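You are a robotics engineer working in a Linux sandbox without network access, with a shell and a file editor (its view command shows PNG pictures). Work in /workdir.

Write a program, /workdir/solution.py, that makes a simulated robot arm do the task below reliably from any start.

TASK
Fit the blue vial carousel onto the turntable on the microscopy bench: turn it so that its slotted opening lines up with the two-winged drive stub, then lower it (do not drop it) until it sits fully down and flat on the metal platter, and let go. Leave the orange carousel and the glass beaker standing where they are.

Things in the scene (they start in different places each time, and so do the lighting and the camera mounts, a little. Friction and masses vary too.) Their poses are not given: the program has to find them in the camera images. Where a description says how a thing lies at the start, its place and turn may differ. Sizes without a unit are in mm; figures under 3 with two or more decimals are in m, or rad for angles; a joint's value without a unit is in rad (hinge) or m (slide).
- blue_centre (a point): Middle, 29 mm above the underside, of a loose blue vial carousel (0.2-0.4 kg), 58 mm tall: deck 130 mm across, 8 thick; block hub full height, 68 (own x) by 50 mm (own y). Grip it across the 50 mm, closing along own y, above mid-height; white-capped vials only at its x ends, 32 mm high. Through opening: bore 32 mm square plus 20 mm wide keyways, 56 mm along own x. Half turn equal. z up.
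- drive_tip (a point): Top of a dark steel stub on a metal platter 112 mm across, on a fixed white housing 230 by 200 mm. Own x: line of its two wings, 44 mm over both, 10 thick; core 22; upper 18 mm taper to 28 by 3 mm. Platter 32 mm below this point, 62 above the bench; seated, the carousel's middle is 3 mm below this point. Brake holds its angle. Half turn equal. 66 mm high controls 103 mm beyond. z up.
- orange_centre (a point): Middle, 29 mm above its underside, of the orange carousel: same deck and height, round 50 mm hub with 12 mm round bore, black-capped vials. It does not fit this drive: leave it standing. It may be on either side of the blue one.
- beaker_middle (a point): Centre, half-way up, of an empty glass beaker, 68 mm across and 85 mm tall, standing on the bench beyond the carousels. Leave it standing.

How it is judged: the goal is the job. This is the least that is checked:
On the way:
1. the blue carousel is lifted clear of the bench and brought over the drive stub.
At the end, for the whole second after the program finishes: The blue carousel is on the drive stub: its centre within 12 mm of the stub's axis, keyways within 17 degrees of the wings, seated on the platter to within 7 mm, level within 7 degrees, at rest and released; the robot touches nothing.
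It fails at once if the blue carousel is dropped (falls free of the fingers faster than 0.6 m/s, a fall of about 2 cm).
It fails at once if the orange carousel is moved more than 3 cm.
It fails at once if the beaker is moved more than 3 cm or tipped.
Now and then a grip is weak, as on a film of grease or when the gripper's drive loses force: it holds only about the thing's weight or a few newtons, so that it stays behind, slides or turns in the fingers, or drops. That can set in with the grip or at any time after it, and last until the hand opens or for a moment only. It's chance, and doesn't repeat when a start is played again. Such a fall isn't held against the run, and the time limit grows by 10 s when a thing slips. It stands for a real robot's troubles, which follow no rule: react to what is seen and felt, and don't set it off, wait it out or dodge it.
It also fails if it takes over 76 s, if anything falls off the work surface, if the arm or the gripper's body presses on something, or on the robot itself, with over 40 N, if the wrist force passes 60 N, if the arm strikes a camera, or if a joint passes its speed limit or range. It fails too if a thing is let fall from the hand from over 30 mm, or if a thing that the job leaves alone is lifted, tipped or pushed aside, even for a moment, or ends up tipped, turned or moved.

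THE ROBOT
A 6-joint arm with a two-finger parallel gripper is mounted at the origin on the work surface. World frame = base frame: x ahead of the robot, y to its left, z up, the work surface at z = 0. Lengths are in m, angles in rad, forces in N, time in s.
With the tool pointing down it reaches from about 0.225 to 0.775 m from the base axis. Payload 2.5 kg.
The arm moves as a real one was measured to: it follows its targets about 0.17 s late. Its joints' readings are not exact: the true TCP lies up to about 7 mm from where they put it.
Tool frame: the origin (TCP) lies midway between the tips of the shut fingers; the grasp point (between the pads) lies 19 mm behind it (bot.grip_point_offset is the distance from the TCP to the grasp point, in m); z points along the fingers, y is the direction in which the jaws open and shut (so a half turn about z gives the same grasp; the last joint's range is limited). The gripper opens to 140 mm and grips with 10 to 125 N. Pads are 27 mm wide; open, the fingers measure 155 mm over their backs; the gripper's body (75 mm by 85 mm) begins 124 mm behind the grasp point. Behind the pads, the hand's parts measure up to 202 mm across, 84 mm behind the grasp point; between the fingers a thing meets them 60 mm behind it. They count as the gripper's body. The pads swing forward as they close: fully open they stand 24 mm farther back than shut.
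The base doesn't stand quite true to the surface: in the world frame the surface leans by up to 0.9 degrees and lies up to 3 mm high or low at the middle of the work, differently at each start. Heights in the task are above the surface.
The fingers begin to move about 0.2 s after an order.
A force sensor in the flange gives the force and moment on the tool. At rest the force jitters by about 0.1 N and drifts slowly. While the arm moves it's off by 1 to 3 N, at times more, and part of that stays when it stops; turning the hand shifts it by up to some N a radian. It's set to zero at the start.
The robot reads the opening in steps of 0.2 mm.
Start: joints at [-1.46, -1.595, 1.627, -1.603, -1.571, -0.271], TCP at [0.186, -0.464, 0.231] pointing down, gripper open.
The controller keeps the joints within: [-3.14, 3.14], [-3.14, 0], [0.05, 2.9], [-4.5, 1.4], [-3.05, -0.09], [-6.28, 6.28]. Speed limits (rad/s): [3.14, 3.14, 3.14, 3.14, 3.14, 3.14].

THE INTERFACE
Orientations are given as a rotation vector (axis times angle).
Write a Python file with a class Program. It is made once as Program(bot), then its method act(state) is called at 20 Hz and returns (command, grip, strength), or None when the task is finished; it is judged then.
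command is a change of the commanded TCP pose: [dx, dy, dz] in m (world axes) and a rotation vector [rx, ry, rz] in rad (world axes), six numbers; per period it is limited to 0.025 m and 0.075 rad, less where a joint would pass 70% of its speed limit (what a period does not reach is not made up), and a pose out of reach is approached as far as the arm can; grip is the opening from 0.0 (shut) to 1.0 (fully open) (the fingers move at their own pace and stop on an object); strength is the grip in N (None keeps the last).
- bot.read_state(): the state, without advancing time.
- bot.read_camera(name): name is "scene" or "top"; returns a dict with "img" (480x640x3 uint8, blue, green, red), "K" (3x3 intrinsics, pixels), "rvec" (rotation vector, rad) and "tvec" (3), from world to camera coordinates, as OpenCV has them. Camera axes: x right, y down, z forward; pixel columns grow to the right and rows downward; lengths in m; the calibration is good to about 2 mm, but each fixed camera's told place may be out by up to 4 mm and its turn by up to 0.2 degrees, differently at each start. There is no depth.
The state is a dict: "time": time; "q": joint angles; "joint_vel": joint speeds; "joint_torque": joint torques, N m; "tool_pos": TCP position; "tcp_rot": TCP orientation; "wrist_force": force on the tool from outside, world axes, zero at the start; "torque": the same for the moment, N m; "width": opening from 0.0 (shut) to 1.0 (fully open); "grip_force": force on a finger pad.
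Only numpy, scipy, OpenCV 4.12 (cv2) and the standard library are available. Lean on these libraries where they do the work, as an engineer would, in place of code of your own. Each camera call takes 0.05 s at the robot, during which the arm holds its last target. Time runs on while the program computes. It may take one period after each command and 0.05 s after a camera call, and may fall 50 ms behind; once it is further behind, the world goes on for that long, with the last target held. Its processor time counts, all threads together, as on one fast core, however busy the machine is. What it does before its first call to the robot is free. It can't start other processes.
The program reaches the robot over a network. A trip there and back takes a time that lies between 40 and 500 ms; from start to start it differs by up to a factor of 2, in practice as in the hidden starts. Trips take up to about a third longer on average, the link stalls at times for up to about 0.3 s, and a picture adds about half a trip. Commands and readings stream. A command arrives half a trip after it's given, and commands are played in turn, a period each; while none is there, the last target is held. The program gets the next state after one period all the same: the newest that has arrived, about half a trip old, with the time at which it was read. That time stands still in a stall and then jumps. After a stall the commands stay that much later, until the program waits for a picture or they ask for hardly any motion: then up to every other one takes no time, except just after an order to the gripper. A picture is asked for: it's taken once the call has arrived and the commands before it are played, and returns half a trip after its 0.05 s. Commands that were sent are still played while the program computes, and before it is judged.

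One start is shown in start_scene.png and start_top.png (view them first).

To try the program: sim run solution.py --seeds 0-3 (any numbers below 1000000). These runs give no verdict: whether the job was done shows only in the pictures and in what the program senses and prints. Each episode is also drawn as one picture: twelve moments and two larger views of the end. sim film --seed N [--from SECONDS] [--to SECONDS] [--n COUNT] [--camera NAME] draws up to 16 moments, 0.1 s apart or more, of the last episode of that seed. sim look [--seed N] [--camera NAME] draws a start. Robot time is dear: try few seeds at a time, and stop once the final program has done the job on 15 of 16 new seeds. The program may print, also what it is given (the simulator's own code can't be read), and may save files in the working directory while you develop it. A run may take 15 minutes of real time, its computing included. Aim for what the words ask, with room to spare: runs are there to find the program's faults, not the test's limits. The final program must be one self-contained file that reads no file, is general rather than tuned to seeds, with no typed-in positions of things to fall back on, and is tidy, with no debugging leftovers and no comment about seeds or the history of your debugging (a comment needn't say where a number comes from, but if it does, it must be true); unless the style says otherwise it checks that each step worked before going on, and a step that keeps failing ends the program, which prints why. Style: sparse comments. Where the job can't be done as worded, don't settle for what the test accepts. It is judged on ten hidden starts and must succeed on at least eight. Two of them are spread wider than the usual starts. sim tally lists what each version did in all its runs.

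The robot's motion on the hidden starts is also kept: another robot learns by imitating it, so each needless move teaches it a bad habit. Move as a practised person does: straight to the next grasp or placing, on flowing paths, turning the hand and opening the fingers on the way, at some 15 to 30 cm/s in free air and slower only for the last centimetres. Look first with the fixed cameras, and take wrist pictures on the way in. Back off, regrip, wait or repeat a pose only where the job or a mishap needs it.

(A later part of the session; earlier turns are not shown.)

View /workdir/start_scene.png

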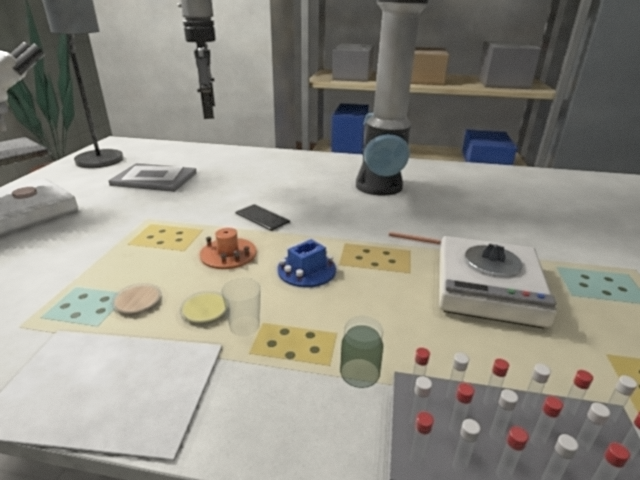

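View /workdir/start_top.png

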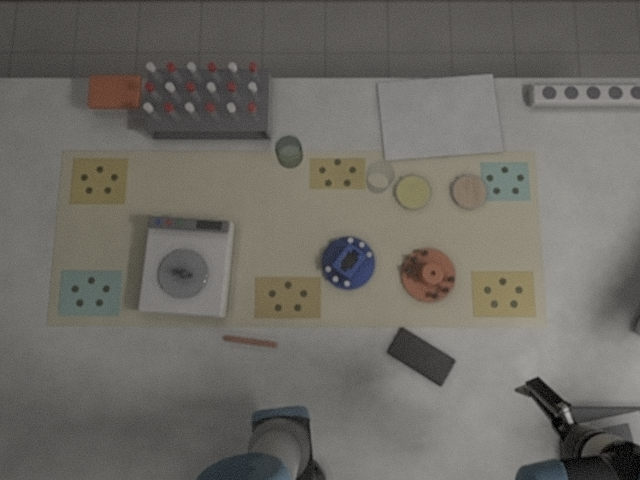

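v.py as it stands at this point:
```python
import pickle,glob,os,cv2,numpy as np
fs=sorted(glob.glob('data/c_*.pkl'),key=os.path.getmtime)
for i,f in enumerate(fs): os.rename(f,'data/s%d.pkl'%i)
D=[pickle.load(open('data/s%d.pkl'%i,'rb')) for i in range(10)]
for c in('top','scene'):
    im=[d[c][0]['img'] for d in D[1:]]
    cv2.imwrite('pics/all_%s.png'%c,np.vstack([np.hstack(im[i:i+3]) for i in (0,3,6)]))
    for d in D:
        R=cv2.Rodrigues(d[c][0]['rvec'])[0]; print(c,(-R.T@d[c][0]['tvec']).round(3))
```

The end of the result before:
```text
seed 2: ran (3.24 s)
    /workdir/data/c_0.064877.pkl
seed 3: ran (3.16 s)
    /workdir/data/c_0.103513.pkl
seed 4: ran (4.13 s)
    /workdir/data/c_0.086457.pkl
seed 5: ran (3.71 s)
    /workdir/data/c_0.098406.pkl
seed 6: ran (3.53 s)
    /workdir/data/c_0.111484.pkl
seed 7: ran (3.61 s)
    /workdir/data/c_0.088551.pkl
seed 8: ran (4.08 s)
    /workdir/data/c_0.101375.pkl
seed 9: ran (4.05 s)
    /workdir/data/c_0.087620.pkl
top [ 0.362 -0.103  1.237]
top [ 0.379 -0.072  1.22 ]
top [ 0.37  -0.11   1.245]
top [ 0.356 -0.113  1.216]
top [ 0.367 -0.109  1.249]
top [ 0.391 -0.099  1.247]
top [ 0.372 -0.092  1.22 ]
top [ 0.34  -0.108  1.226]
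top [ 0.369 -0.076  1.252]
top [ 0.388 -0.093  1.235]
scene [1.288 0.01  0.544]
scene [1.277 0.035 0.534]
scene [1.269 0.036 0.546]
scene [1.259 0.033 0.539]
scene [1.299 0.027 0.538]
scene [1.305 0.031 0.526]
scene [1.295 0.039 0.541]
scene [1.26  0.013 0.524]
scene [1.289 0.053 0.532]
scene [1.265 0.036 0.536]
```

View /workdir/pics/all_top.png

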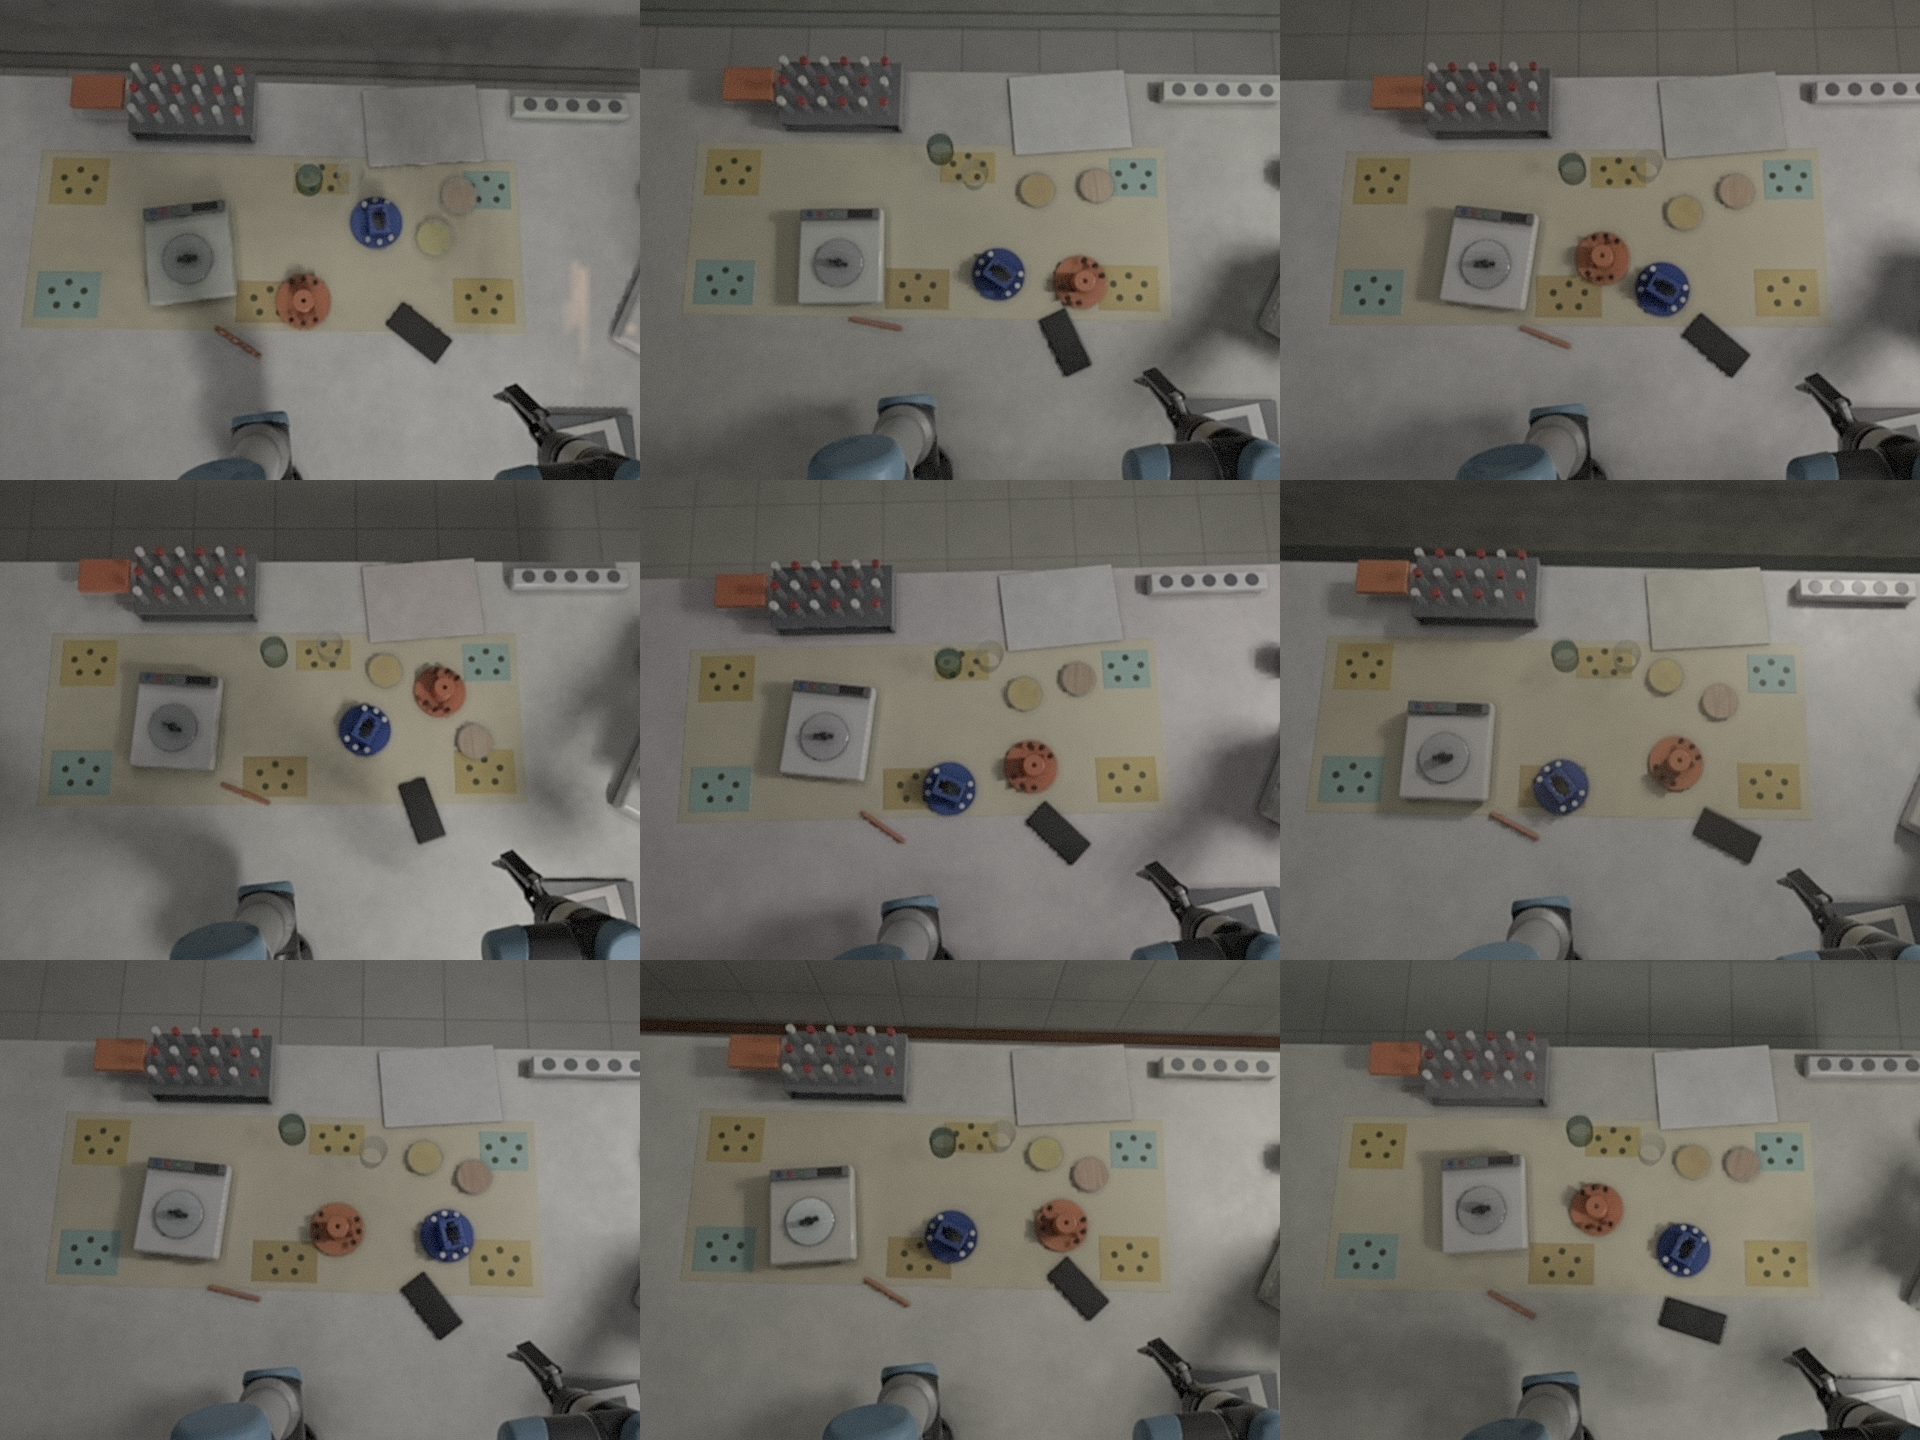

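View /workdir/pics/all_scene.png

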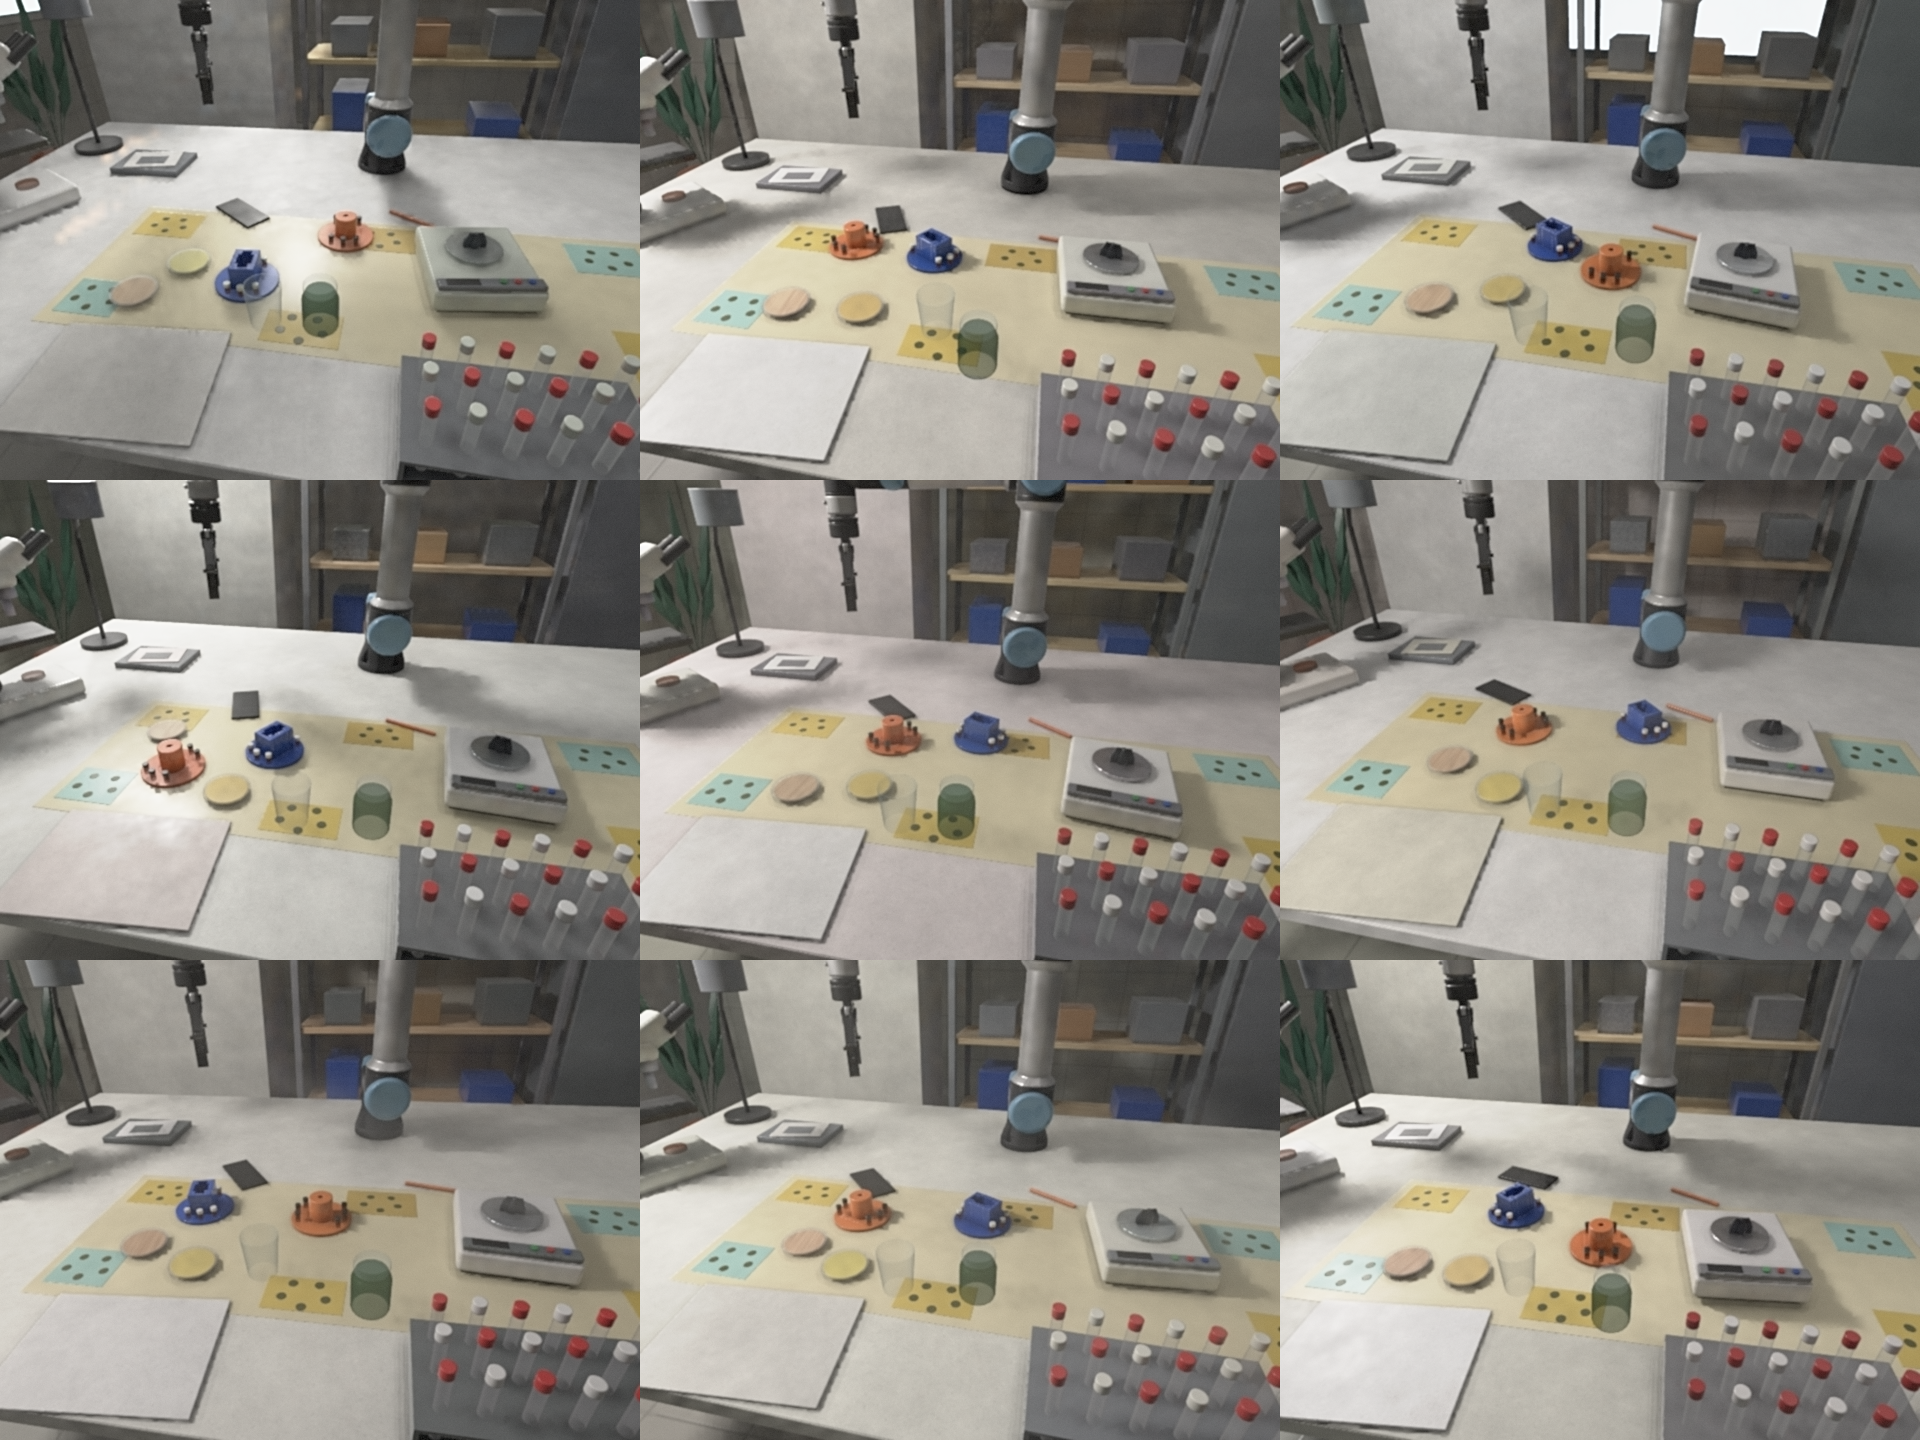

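```bash
cd /workdir; cat > v.py <<'E'
import pickle,cv2,numpy as np
D=[pickle.load(open('data/s%d.pkl'%i,'rb')) for i in range(10)]
pl=[(182,273),(187,258),(198,263),(206,264),(173,247),(184,256),(163,277),(179,254),(170,261),(201,250)]
bl=[(348,263),(376,222),(358,274),(382,289),(365,250),(310,308),(281,306),(447,276),(311,276),(403,290)]
def back(c,uv,z):
    R=cv2.Rodrigues(c['rvec'])[0];o=-R.T@c['tvec'];d=R.T@np.linalg.inv(c['K'])@[*uv,1];return o+d*(z-o[2])/d[2]
def pr(c,p): return cv2.projectPoints(np.array([p]),c['rvec'],c['tvec'],c['K'],None)[0].ravel()
for nm,L,z in(('pl',pl,.062),('bl',bl,.02)):
  rows=[]
  for cam in('top','scene'):
    ims=[]
    for d,uv in zip(D,L):
        p=back(d['top'][0],uv,z);u=pr(d[cam][0],p)
        if cam=='top':print(nm,p.round(3))
        im=cv2.getRectSubPix(d[cam][0]['img'],(75,75),tuple(np.round(u)))
        im=np.clip(im*(1.7 if cam=='top' else 1.1),0,255).astype('u1')
        ims.append(cv2.resize(im,None,fx=5,fy=5,interpolation=cv2.INTER_CUBIC))
    rows+=[np.hstack(ims[:5]),np.hstack(ims[5:])]
  cv2.imwrite('pics/z_%s.png'%nm,np.vstack(rows))
E
python3 v.py
```

View /workdir/pics/z_pl.png

View /workdir/pics/z_bl.png

```text
pl [0.483 0.24  0.062]
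pl [0.522 0.211 0.062]
pl [0.484 0.2   0.062]
pl [0.502 0.208 0.062]
pl [0.545 0.258 0.062]
pl [0.555 0.231 0.062]
pl [0.488 0.267 0.062]
pl [0.527 0.267 0.062]
pl [0.505 0.275 0.062]
pl [0.553 0.211 0.062]
bl [ 0.516 -0.152  0.02 ]
bl [ 0.624 -0.231  0.02 ]
bl [ 0.467 -0.18   0.02 ]
bl [ 0.447 -0.203  0.02 ]
bl [ 0.541 -0.204  0.02 ]
bl [ 0.426 -0.065  0.02 ]
bl [ 0.429 -0.003  0.02 ]
bl [ 0.497 -0.37   0.02 ]
bl [ 0.481 -0.06   0.02 ]
bl [ 0.469 -0.27   0.02 ]
```

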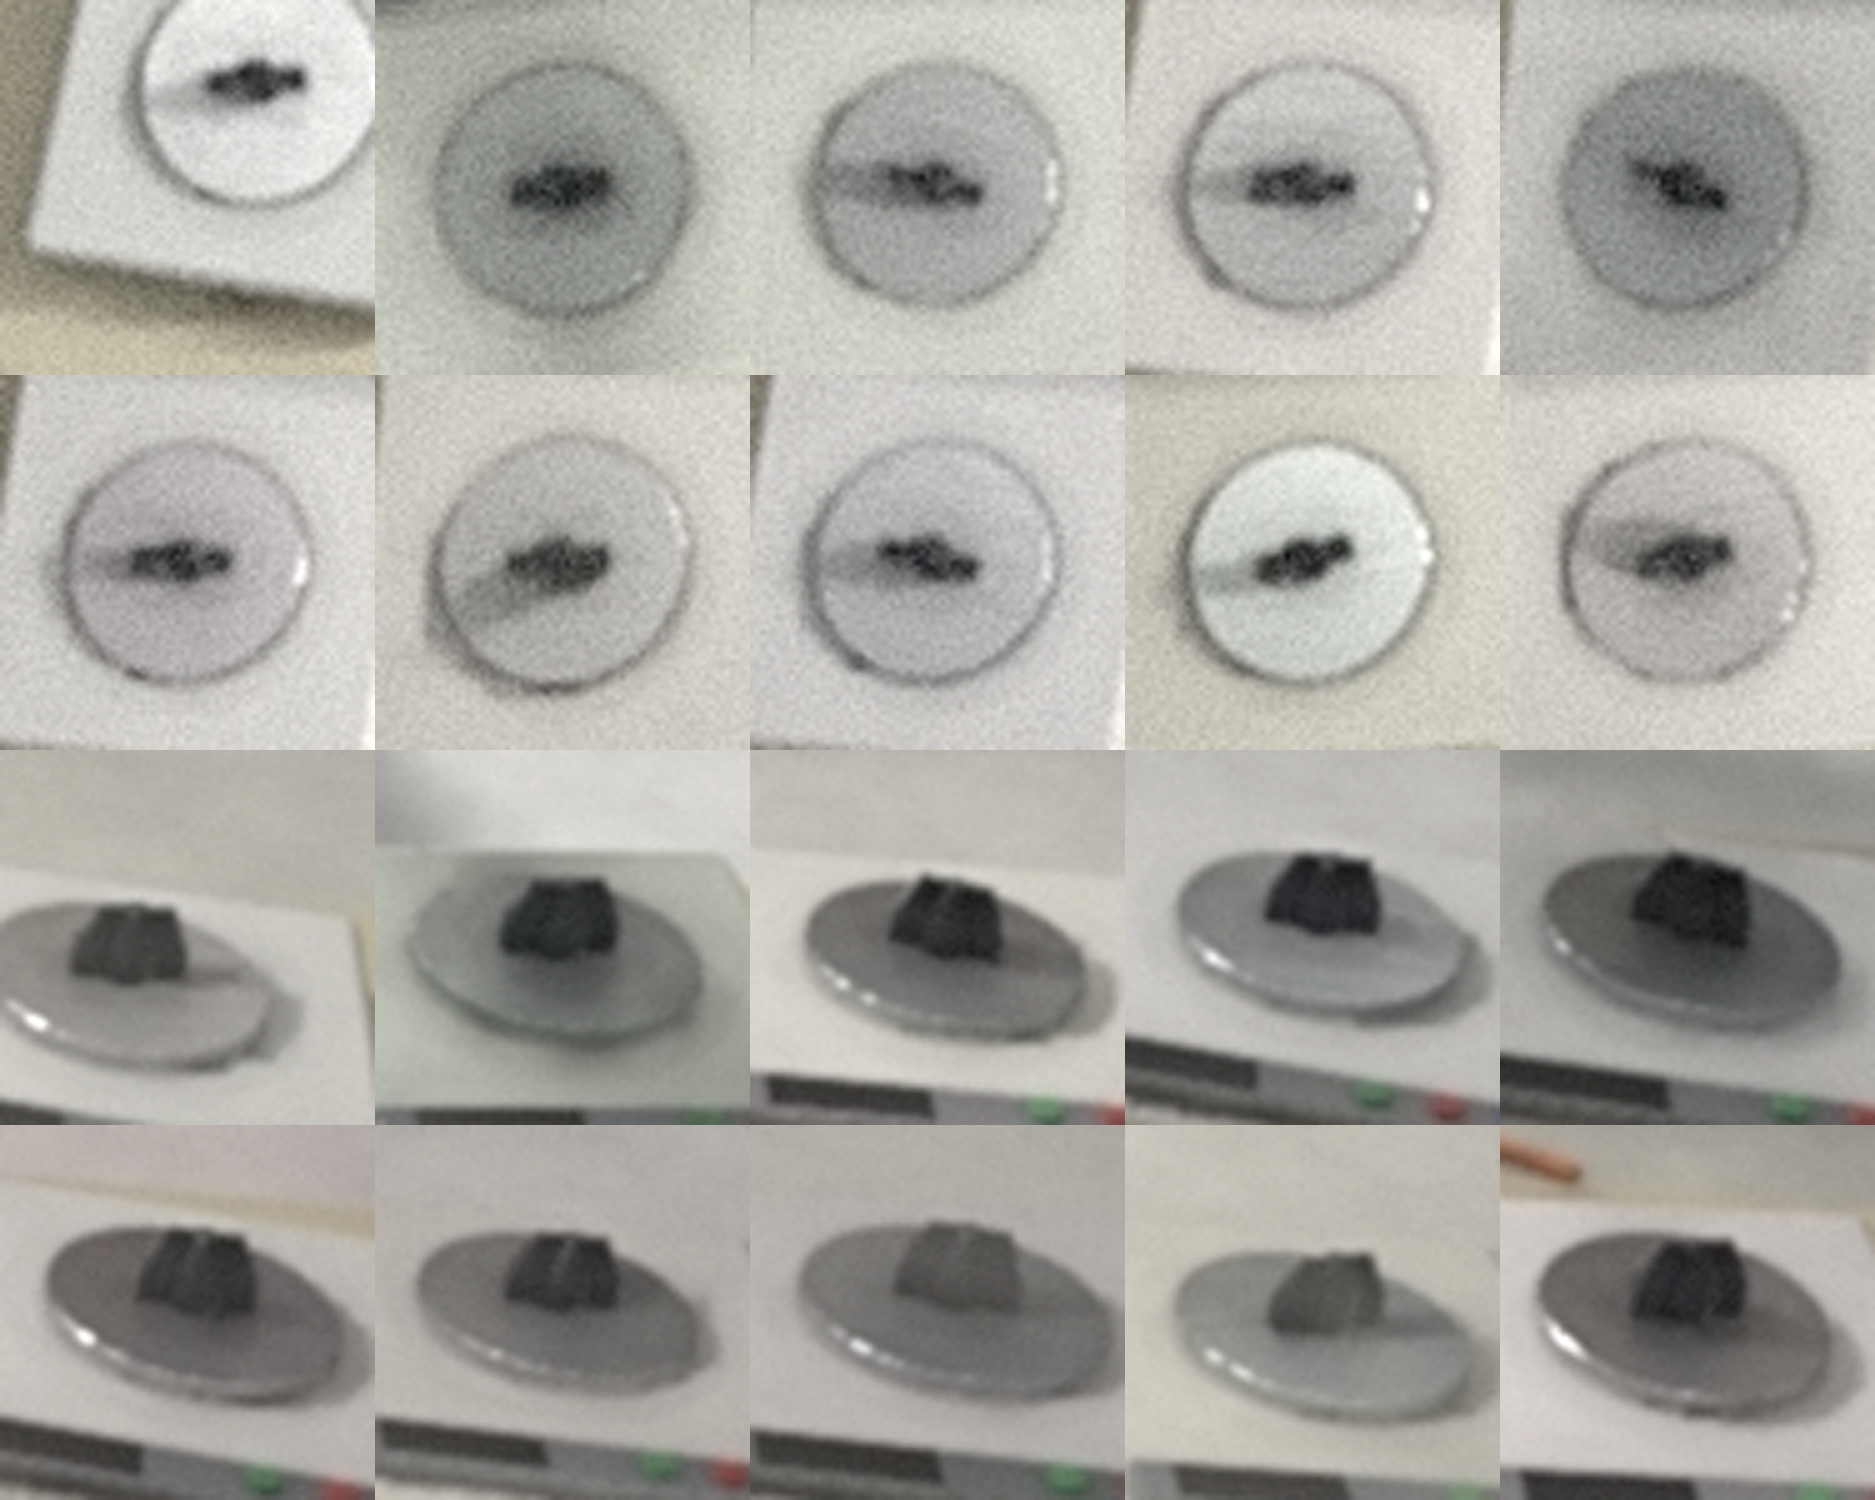

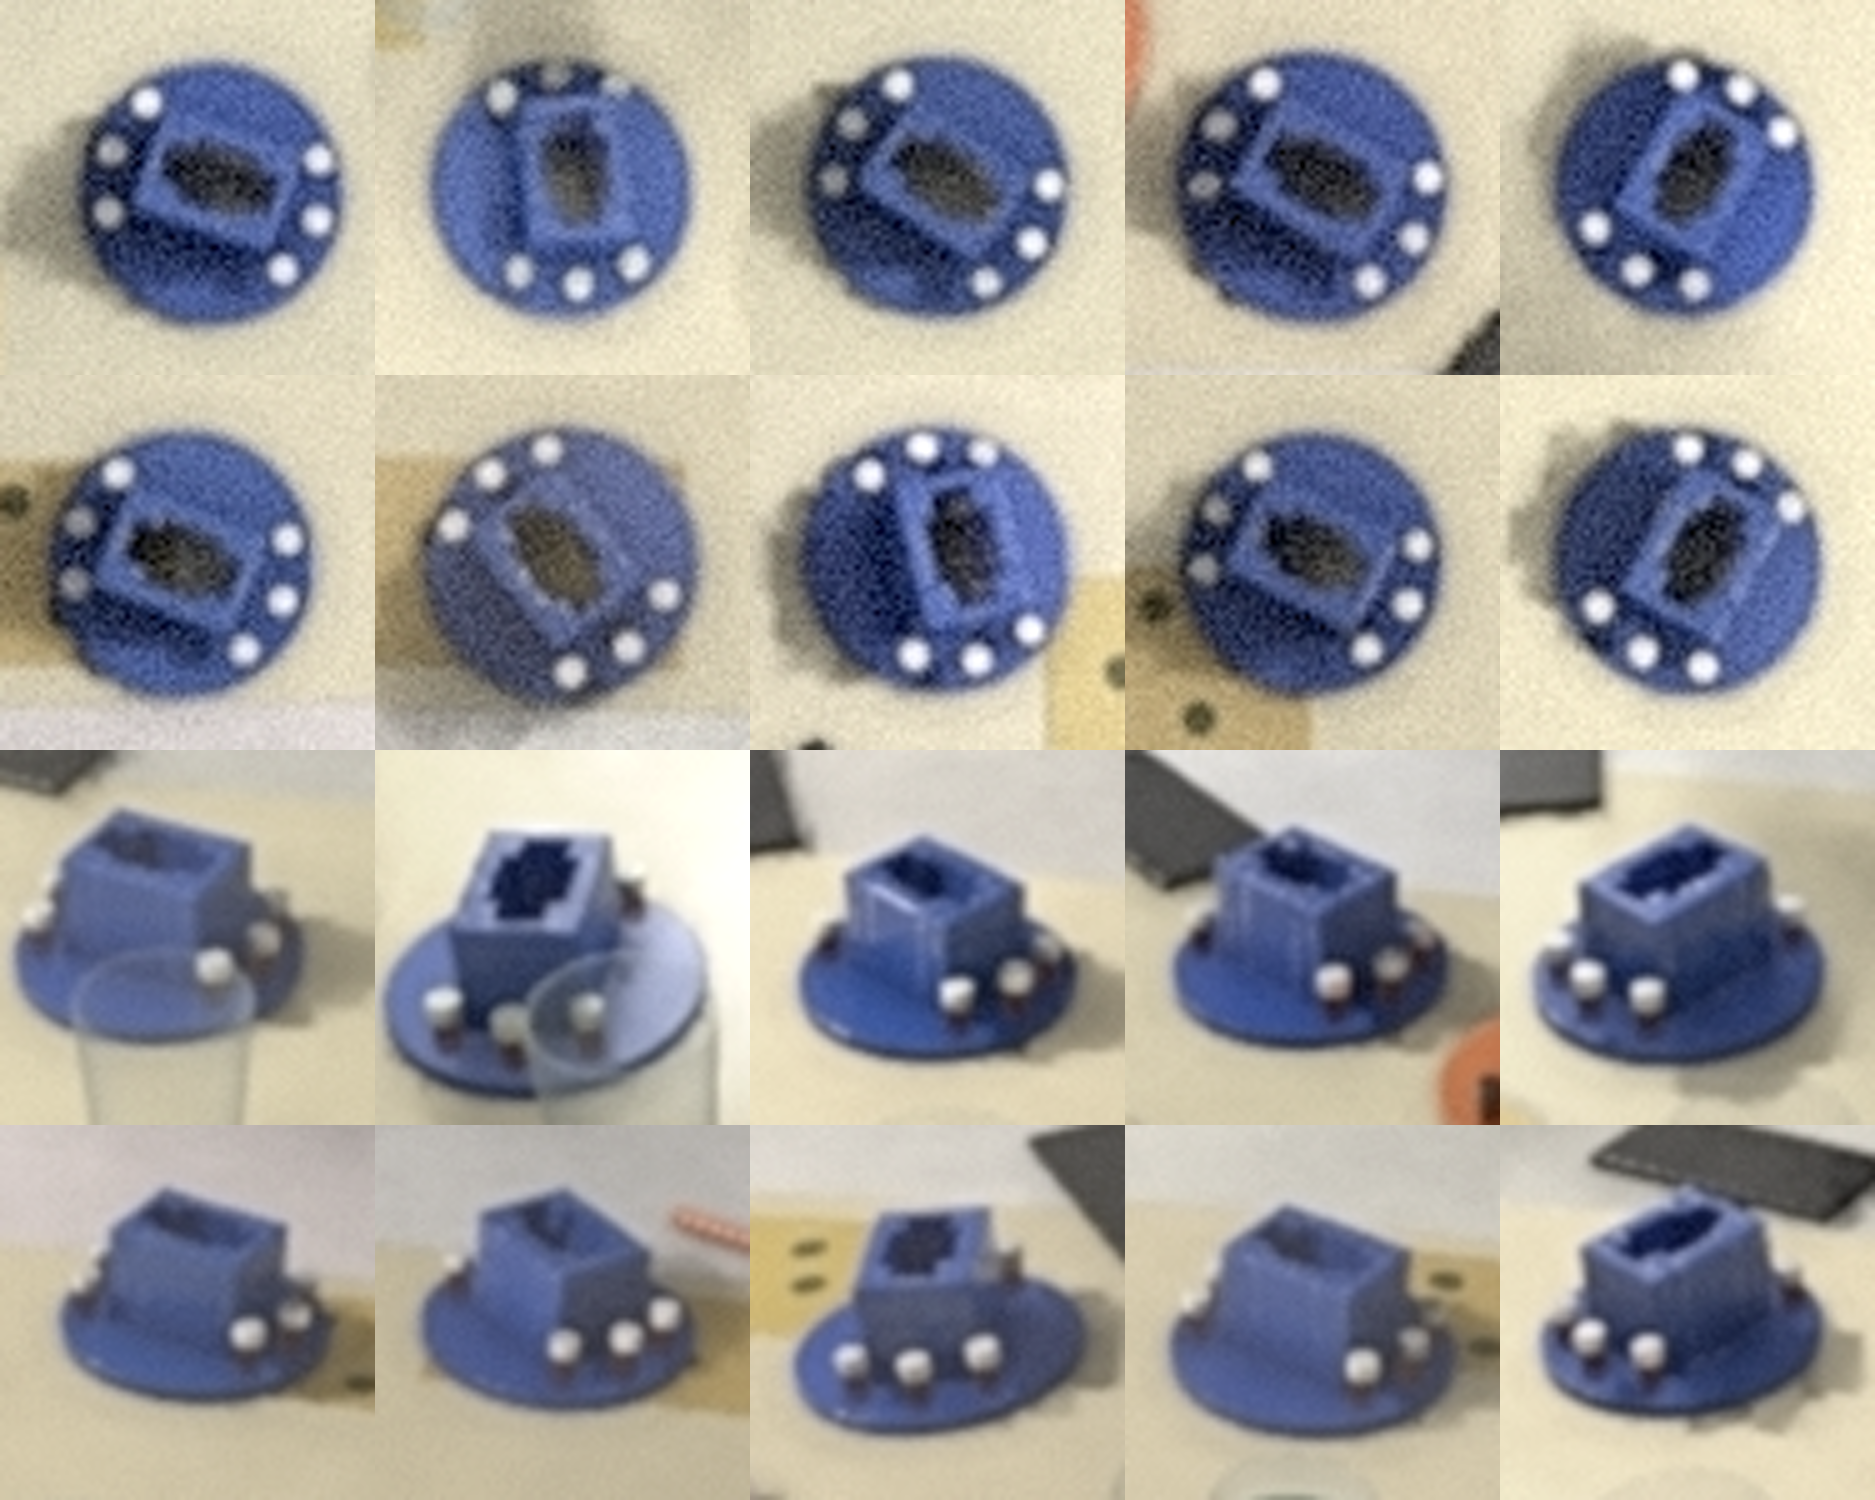

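```bash
cd /workdir; cat > vis.py <<'E'
"""Fit the blue vial carousel onto the turntable's drive stub."""
from collections import deque

import cv2
import numpy as np
from scipy.interpolate import BSpline
from scipy.optimize import least_squares
from scipy.spatial.transform import Rotation as Rot

cv2.setNumThreads(1)

UP = np.array([0.0, 0.0, 1.0])
PLATTER_Z = 0.062
STUB_H = 0.032
HUB_H = 0.058
HUB_W = 0.050


class Failure(Exception):
    """The job cannot go on."""


def turn(yaw):
    return Rot.from_rotvec(yaw * UP)


def heading(rot):
    x = rot.as_matrix()[:, 0]
    return np.arctan2(x[1], x[0])


def half_turn(angle):
    return (angle + np.pi / 2) % np.pi - np.pi / 2


def tilt(rot):
    return np.arccos(np.clip(rot.as_matrix()[2, 2], -1, 1))


# Shapes: convex parts given by their corners, origin in the middle of the underside.

def disc(radius, *heights, at=(0.0, 0.0), n=40):
    a = np.arange(n) * 2 * np.pi / n
    ring = radius * np.c_[np.cos(a), np.sin(a)] + at
    return np.vstack([np.c_[ring, np.full(n, z)] for z in heights])


def block(length, width, *heights):
    return np.array([[x * length / 2, y * width / 2, z]
                     for z in heights for x in (-1, 1) for y in (-1, 1)])


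DECK = disc(0.065, 0, 0.008)
HUB = block(0.068, HUB_W, 0.008, HUB_H)
MOUTH = block(0.060, 0.036, HUB_H)
VIAL_XY = [0.051 * np.array([np.cos(a + b), np.sin(a + b)])
           for a in (0, np.pi) for b in (-0.56, 0, 0.56)]
VIALS = [np.vstack([disc(0.0052, 0.008, at=xy, n=10), disc(0.0068, 0.026, 0.032, at=xy, n=10)])
         for xy in VIAL_XY]
WINGS = np.vstack([block(0.044, 0.010, 0, 0.014), block(0.028, 0.003, STUB_H)])
CORE = np.vstack([disc(0.011, 0, 0.014, n=16), disc(0.0015, STUB_H, n=4)])
PLATTER_TOP = disc(0.055, 0)
PLATTER = disc(0.056, 0, -0.006)


class View:
    """A calibrated picture, or a cut-out of one."""
    FINE = 3

    def __init__(self, img, K, R, t):
        self.img, self.K, self.R, self.t = img, K, R, t
        self.eye = -R.T @ t

    @classmethod
    def of(cls, shot):
        return cls(shot["img"].astype(np.float32), np.array(shot["K"], float),
                   Rot.from_rotvec(np.ravel(shot["rvec"])).as_matrix(), np.ravel(shot["tvec"]))

    def project(self, points):
        h = (points @ self.R.T + self.t) @ self.K.T
        return h[..., :2] / h[..., 2:]

    def on_plane(self, uv, z):
        ray = self.R.T @ np.linalg.solve(self.K, [uv[0], uv[1], 1.0])
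        return self.eye + ray * (z - self.eye[2]) / ray[2]

    def scale(self, point):
        return self.K[0, 0] / (self.R @ point + self.t)[2]

    def around(self, point, radius):
        half = int(radius * self.scale(point))
        u, v = np.round(self.project(point))
        K = self.K - [[0, 0, u - half], [0, 0, v - half], [0, 0, 0]]
        return View(cv2.getRectSubPix(self.img, (2 * half + 1,) * 2, (u, v)), K, self.R, self.t)

    def draw(self, parts):
        """Paint (corners, value) parts in order, as softly as the camera would."""
        h, w = self.img.shape[:2]
        canvas = np.zeros((h * self.FINE, w * self.FINE), np.uint8)
        for corners, value in parts:
            uv = (self.project(corners) + 0.5) * self.FINE - 0.5
            out = uv - uv.mean(0)
            uv -= 0.7 * out / np.hypot(out[:, :1], out[:, 1:])  # OpenCV paints a little wide
            hull = cv2.convexHull(np.round(uv * 256).astype(np.int32))
            cv2.fillConvexPoly(canvas, hull, 255 * value, cv2.LINE_AA, 8)
        small = cv2.resize(canvas.astype(np.float32), (w, h), interpolation=cv2.INTER_AREA)
        return blur(small, 0.7) / 255


def blur(img, sigma):
    return cv2.GaussianBlur(img, (0, 0), sigma)


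def solve(residual, n, rounds):
    """Least squares from zero, for unknowns scaled so that one unit is about half a pixel."""
    def jacobian(x):
        return np.column_stack([residual(x + d) - residual(x - d) for d in np.eye(n) / 2])
    return least_squares(residual, np.zeros(n), jacobian, x_scale=5.0, loss="soft_l1",
                         f_scale=0.3, ftol=2e-3, max_nfev=rounds)


def platter_candidate(top):
    """The dark spot that lies in the middle of a plain grey disc of the platter's size."""
    img = blur(top.img, 1.0)
    grey = img.mean(2)
    dark = 1 - blur(grey, 1.5) / (cv2.medianBlur(grey.astype(np.uint8), 31) + 1.0)
    peaks = np.argwhere((dark == cv2.dilate(dark, np.ones((15, 15)))) & (dark > 0.2))
    radii = np.arange(0.030, 0.072, 0.002)
    rings = np.array([disc(r, 0) for r in radii])
    best, best_score = None, 0.01
    for v, u in peaks:
        centre = top.on_plane((u, v), PLATTER_Z + 0.012) - 0.012 * UP
        polar = cv2.remap(img, top.project(centre + rings).astype(np.float32), None,
                          cv2.INTER_LINEAR) + 1
        shade = np.log(polar.mean(2))
        step = np.abs(shade[2:] - shade[:-2])
        rim = np.percentile(step[radii[1:-1] > 0.047].max(0), 20)
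        clutter = np.percentile(step[radii[1:-1] < 0.043].max(0), 50)
        tint = np.median(np.ptp(polar[:8], axis=2) / polar[:8].max(2))
        score = (rim - 0.5 * clutter) * dark[v, u] * (tint < 0.2)
        DBG.append(score)
        if score > best_score:
            best, best_score = centre, score
    return best
DBG=[]

def find_drive(top, scene):
    """The middle of the platter's face and the heading of the wings, or None."""
    start = platter_candidate(top)
    if start is None:
        return None

    def edges(img):
        return (img - blur(img, 2.5))

    def matcher(view):
        view = view.around(start, 0.085)
        inside = view.draw([(start + disc(0.072, 0), 1), (start + disc(0.03, 0, 0.045), 1)]) > 0.5
        grey = view.img.mean(2)
        seen = 6 * edges(np.sqrt(grey / np.median(grey[inside])))[inside]

        def misfit(pos, yaw):
            stub = [(turn(yaw).apply(WINGS) + pos, 1), (CORE + pos, 1)]
            layers = [stub, stub + [(PLATTER_TOP + pos, 1)], stub + [(PLATTER + pos, 1)]]
            basis = np.column_stack([edges(view.draw(parts))[inside] for parts in layers])
            return basis @ np.linalg.lstsq(basis, seen, rcond=None)[0] - seen
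        return misfit

    from_top, from_side = matcher(top), matcher(scene)
    yaw = min(np.arange(0, np.pi, 0.26), key=lambda a: np.linalg.norm(from_top(start, a)))
    along_ray = [top.on_plane(top.project(start), PLATTER_Z + dz)
                 for dz in np.arange(-0.015, 0.016, 0.003)]
    pos = min(along_ray, key=lambda p: np.linalg.norm(from_side(p, yaw)))

    def pose(x):
        return pos + 0.001 * x[:3], yaw + 0.04 * x[3]

    return pose(solve(lambda x: np.r_[from_top(*pose(x)), from_side(*pose(x))], 4, 8).x)


def blue_mask(img):
    b, g, r = cv2.split(blur(img, 0.8))
    return ((b - g > 0.17 * b + 2) & (b - r > 0.2 * b + 2)).astype(np.uint8)


def blue_share(img):
    """How much of each pixel is blue plastic, judged by the colours on both sides of an edge."""
    mask = blue_mask(img)
    cross = cv2.getStructuringElement(cv2.MORPH_CROSS, (3, 3))
    inner, outer = cv2.erode(mask, cross), 1 - cv2.dilate(mask, cross)

    def spread(sure, likely):
        weight = (sure + 0.02 * likely).astype(np.float32)
        return blur(img * weight[..., None], 1.3) / (blur(weight, 1.3)[..., None] + 1e-9)

    front, back = spread(inner, mask), spread(outer, 1 - mask)
    share = ((img - back) * (front - back)).sum(2) / (((front - back) ** 2).sum(2) + 1)
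    return np.where(inner | outer, mask, np.clip(share, 0, 1)).astype(np.float32)


class Outline:
    """Compares the blue in one view with the carousel at a supposed pose."""

    def __init__(self, view, pos, rot, hidden=()):
        self.view = view.around(pos + rot.apply(0.02 * UP), 0.105)
        self.seen = blue_share(self.view.img)
        self.clear = 1 - self.view.draw([(part, 1) for part in hidden])

    def expected(self, pos, rot):
        R = rot.as_matrix()
        eye = R.T @ (self.view.eye - pos)
        parts = [(DECK, 1)] + [(v, 0) for v, xy in zip(VIALS, VIAL_XY)] + [(HUB, 1)]
        parts += [(v, 0) for v, xy in zip(VIALS, VIAL_XY) if np.sign(xy[0]) * eye[0] > 0.034]
        if eye[2] < 0:
            parts.append((DECK, 1))
        blue = self.view.draw([(part @ R.T + pos, value) for part, value in parts])
        return blue, self.clear * (1 - self.view.draw([(MOUTH @ R.T + pos, 1)]))

    def misfit(self, pos, rot, sigma=0.5):
        blue, weight = self.expected(pos, rot)
        return blur((blue - self.seen) * weight, sigma).ravel()

    def mismatch(self, pos, rot):
        blue, weight = self.expected(pos, rot)
        return (weight * (blue - self.seen) ** 2).sum() / ((weight * blue).sum() + 1)


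def refine(outlines, pos, rot, free, sigma=0.5, rounds=8):
    """Fit the pose along the free ones of its own axes (0-2 shifts, 3-5 turns)."""
    def pose(x):
        move = np.zeros(6)
        move[list(free)] = x
        return pos + rot.apply(0.001 * move[:3]), rot * Rot.from_rotvec(0.02 * move[3:])

    def residual(x):
        return np.concatenate([o.misfit(*pose(x), sigma) for o in outlines])

    return pose(solve(residual, len(free), rounds).x)


def blue_spot(top):
    """Where the largest patch of blue within the arm's reach lies, or None."""
    mask = cv2.morphologyEx(blue_mask(top.img), cv2.MORPH_OPEN, np.ones((3, 3)))
    _, _, stats, centres = cv2.connectedComponentsWithStats(mask)
    for i in 1 + np.argsort(-stats[1:, cv2.CC_STAT_AREA]):
        spot = top.on_plane(centres[i], 0.01)
        if stats[i, cv2.CC_STAT_AREA] > 300 and 0.2 < np.hypot(*spot[:2]) < 0.85:
            return spot - 0.01 * UP
    return None
E
cat > t1.py <<'E'
import pickle,time,vis
from vis import *
np.set_printoptions(precision=1,suppress=True,linewidth=150)
ims=[];F=[]
for i in range(10):
  d=pickle.load(open('data/s%d.pkl'%i,'rb'))
  for k in range(2):
    top,sc=View.of(d['top'][k]),View.of(d['scene'][k])
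    DBG.clear();t=time.process_time();p,y=find_drive(top,sc);t1=time.process_time()
    s=blue_spot(top);O=[Outline(v,s,turn(0)) for v in(top,sc)]
    r=min((turn(a) for a in np.arange(0,np.pi,.13)),key=lambda r:O[0].mismatch(s,r))
    q,r=refine(O,s,r,(0,1,2,5));t2=time.process_time()
    q2,r2=refine(O[1:],q,r,(0,1,2,5))
    print(i,p*1e3,'%.1f'%np.degrees(y),np.sort(DBG)[-2:]*1e3,'|',q*1e3,'%.1f'%np.degrees(heading(r)),np.array([o.mismatch(q,r) for o in O])*100,(q2-q)*1e3,'%.1f t %.2f %.2f'%(np.degrees(heading(r2)-heading(r)),t1-t,t2-t1))
  F.append((O,q,r))
  row=[cv2.resize(a,(190,190),interpolation=0) for o in O for a in(o.seen,.5+.5*o.misfit(q,r).reshape(o.seen.shape))]
  row=[cv2.cvtColor(a*255,cv2.COLOR_GRAY2BGR) for a in row]
  for v in(top,sc):
    c=v.around(p,.065);f=190/c.img.shape[0];im=cv2.resize(c.img*1.4,(190,190),interpolation=2)
    for P in(turn(y).apply(WINGS),PLATTER_TOP):cv2.polylines(im,[cv2.convexHull(((c.project(P+p)+.5)*f).astype('i4'))],True,(0,0,255))
    row.append(im)
  ims.append(np.vstack(row))
cv2.imwrite('pics/o.png',np.clip(np.hstack(ims),0,255).astype('u1'))
def res(x):
    vis.VIAL_XY=[(0.051+x[0]*1e-3)*np.array([np.cos(a+b),np.sin(a+b)]) for a in(0,np.pi) for b in np.array([-1,0,1])*(.56+.02*x[1])]
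    vis.VIALS=[np.vstack([disc(.0052+x[2]*1e-3,.008,at=xy,n=10),disc(.0068+x[3]*1e-3,.026,.032+x[4]*1e-3,at=xy,n=10)]) for xy in vis.VIAL_XY]
    vis.DECK=disc(.065+x[5]*1e-3,0,.008);vis.HUB=block(.068+x[6]*1e-3,.05+x[6]*1e-3,.008,.058+x[7]*1e-3)
    return np.concatenate([o.misfit(q,r) for O,q,r in F for o in O])
print(solve(res,8,10).x.round(2).tolist())
E
OMP_NUM_THREADS=1 python3 t1.py
```

View /workdir/pics/o.png

```text
0 [531.2 205.9  68.6] 94.4 [18.8 79.3] | [ 514.4 -164.7    6.9] 71.8 [ 6.  22.6] [-78.9 -24.3 -56.4] 6.6 t 0.24 0.12
0 [531.2 205.9  68.6] 94.6 [31.9 77. ] | [ 514.4 -164.8    6.9] 71.8 [ 6.1 22.5] [-72.7 -22.7 -51.7] 6.2 t 0.22 0.17
1 [522.1 209.7  54.8] 102.5 [31.8 47.1] | [ 628.8 -235.1   -5.9] 4.6 [ 6.6 48.8] [-78.9 -44.6 -67.3] 4.4 t 0.14 0.10
1 [ 103.6 -741.7   73.8] 77.1 [45.3 47.5] | [ 628.8 -235.    -6. ] 4.6 [ 6.3 49.2] [-91.2 -50.3 -76.8] 4.6 t 0.09 0.09
2 [  94.4 -719.4   59.4] 2.2 [41.2 53.5] | [ 467.8 -181.3   -3.7] 57.8 [8.  9.5] [-36.5  -8.4 -25.8] 0.7 t 0.08 0.06
2 [485.5 203.3  56.6] 76.0 [28.6 40.5] | [ 468.  -181.1   -3.4] 57.7 [7.6 9.8] [-36.3  -8.5 -25.9] 1.0 t 0.09 0.05
3 [502.1 209.5  66.7] 90.4 [16.8 41.5] | [ 448.2 -203.2    2.6] 60.0 [6.5 7.6] [-30.2  -8.4 -20.7] 1.3 t 0.10 0.05
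3 [502.1 209.5  66.7] 90.0 [11.6 41.2] | [ 448.1 -203.2    2.7] 60.1 [6.2 7.5] [-30.6  -8.6 -21. ] 1.4 t 0.11 0.05
4 [544.1 258.5  64.9] 68.8 [47.3 54.8] | [ 543.6 -204.2   -0.3] 148.5 [ 4.5 10.8] [-34.4 -11.6 -26. ] -1.5 t 0.12 0.06
4 [ 111.7 -713.7   70.2] 88.1 [52.2 61.2] | [ 543.6 -204.2   -0.2] 148.4 [ 4.6 10.8] [-34.9 -11.8 -26.4] -1.5 t 0.08 0.06
5 [  85.  -714.9   68.8] 103.4 [44. 73.] | [425.5 -62.4  10.5] 67.6 [ 6.9 14.7] [-50.4  -7.2 -30.6] 4.0 t 0.08 0.07
5 [ 106.1 -683.2   67.4] 97.5 [73.2 90. ] | [425.5 -62.4  10.4] 67.6 [ 6.9 14.8] [-51.7  -7.5 -31.3] 4.5 t 0.09 0.08
6 [487.3 264.4  66.4] 94.4 [30.9 33.6] | [428.9  -4.2   6.4] 40.7 [17.7 17.5] [-50.   -5.4 -31. ] 3.5 t 0.12 0.05
6 [487.2 264.3  66.3] 93.9 [32.8 33.3] | [428.8  -4.3   6.4] 40.7 [17.4 17.7] [-47.1  -5.2 -29.4] 3.4 t 0.12 0.06
7 [527.4 268.7  65.8] 78.2 [11.9 40.2] | [ 500.1 -373.2    1.3] 14.6 [ 6.4 12.7] [-45.1 -22.5 -32.5] 0.3 t 0.11 0.06
7 [527.4 268.8  65.6] 78.2 [11.7 37.1] | [ 500.1 -373.1    1.3] 14.5 [ 6.3 12.5] [-44.5 -22.2 -32. ] 0.2 t 0.09 0.06
8 [506.3 278.5  56. ] 109.6 [49.3 84.9] | [482.6 -59.6  -2.5] 65.6 [ 7.2 16.5] [-42.9  -8.2 -29.9] 5.0 t 0.14 0.06
8 [506.4 278.5  55.8] 109.2 [33.8 86. ] | [482.5 -59.6  -2.7] 65.7 [ 7.6 16.5] [-44.6  -8.5 -31. ] 5.2 t 0.12 0.07
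9 [ 134.9 -620.1   77.7] 149.9 [39.2 40.5] | [ 470.8 -272.2    6.4] 150.4 [7.6 9.9] [-42.3 -15.5 -29.6] -2.4 t 0.09 0.09
9 [ 134.7 -620.6   77.4] 148.9 [39.4 40.3] | [ 470.7 -272.1    6.3] 150.5 [ 7.4 10. ] [-41.4 -15.3 -29.1] -2.5 t 0.09 0.08
[2.56, 0.23, -1.67, 1.76, 0.06, -2.26, -5.55, -2.74]
```

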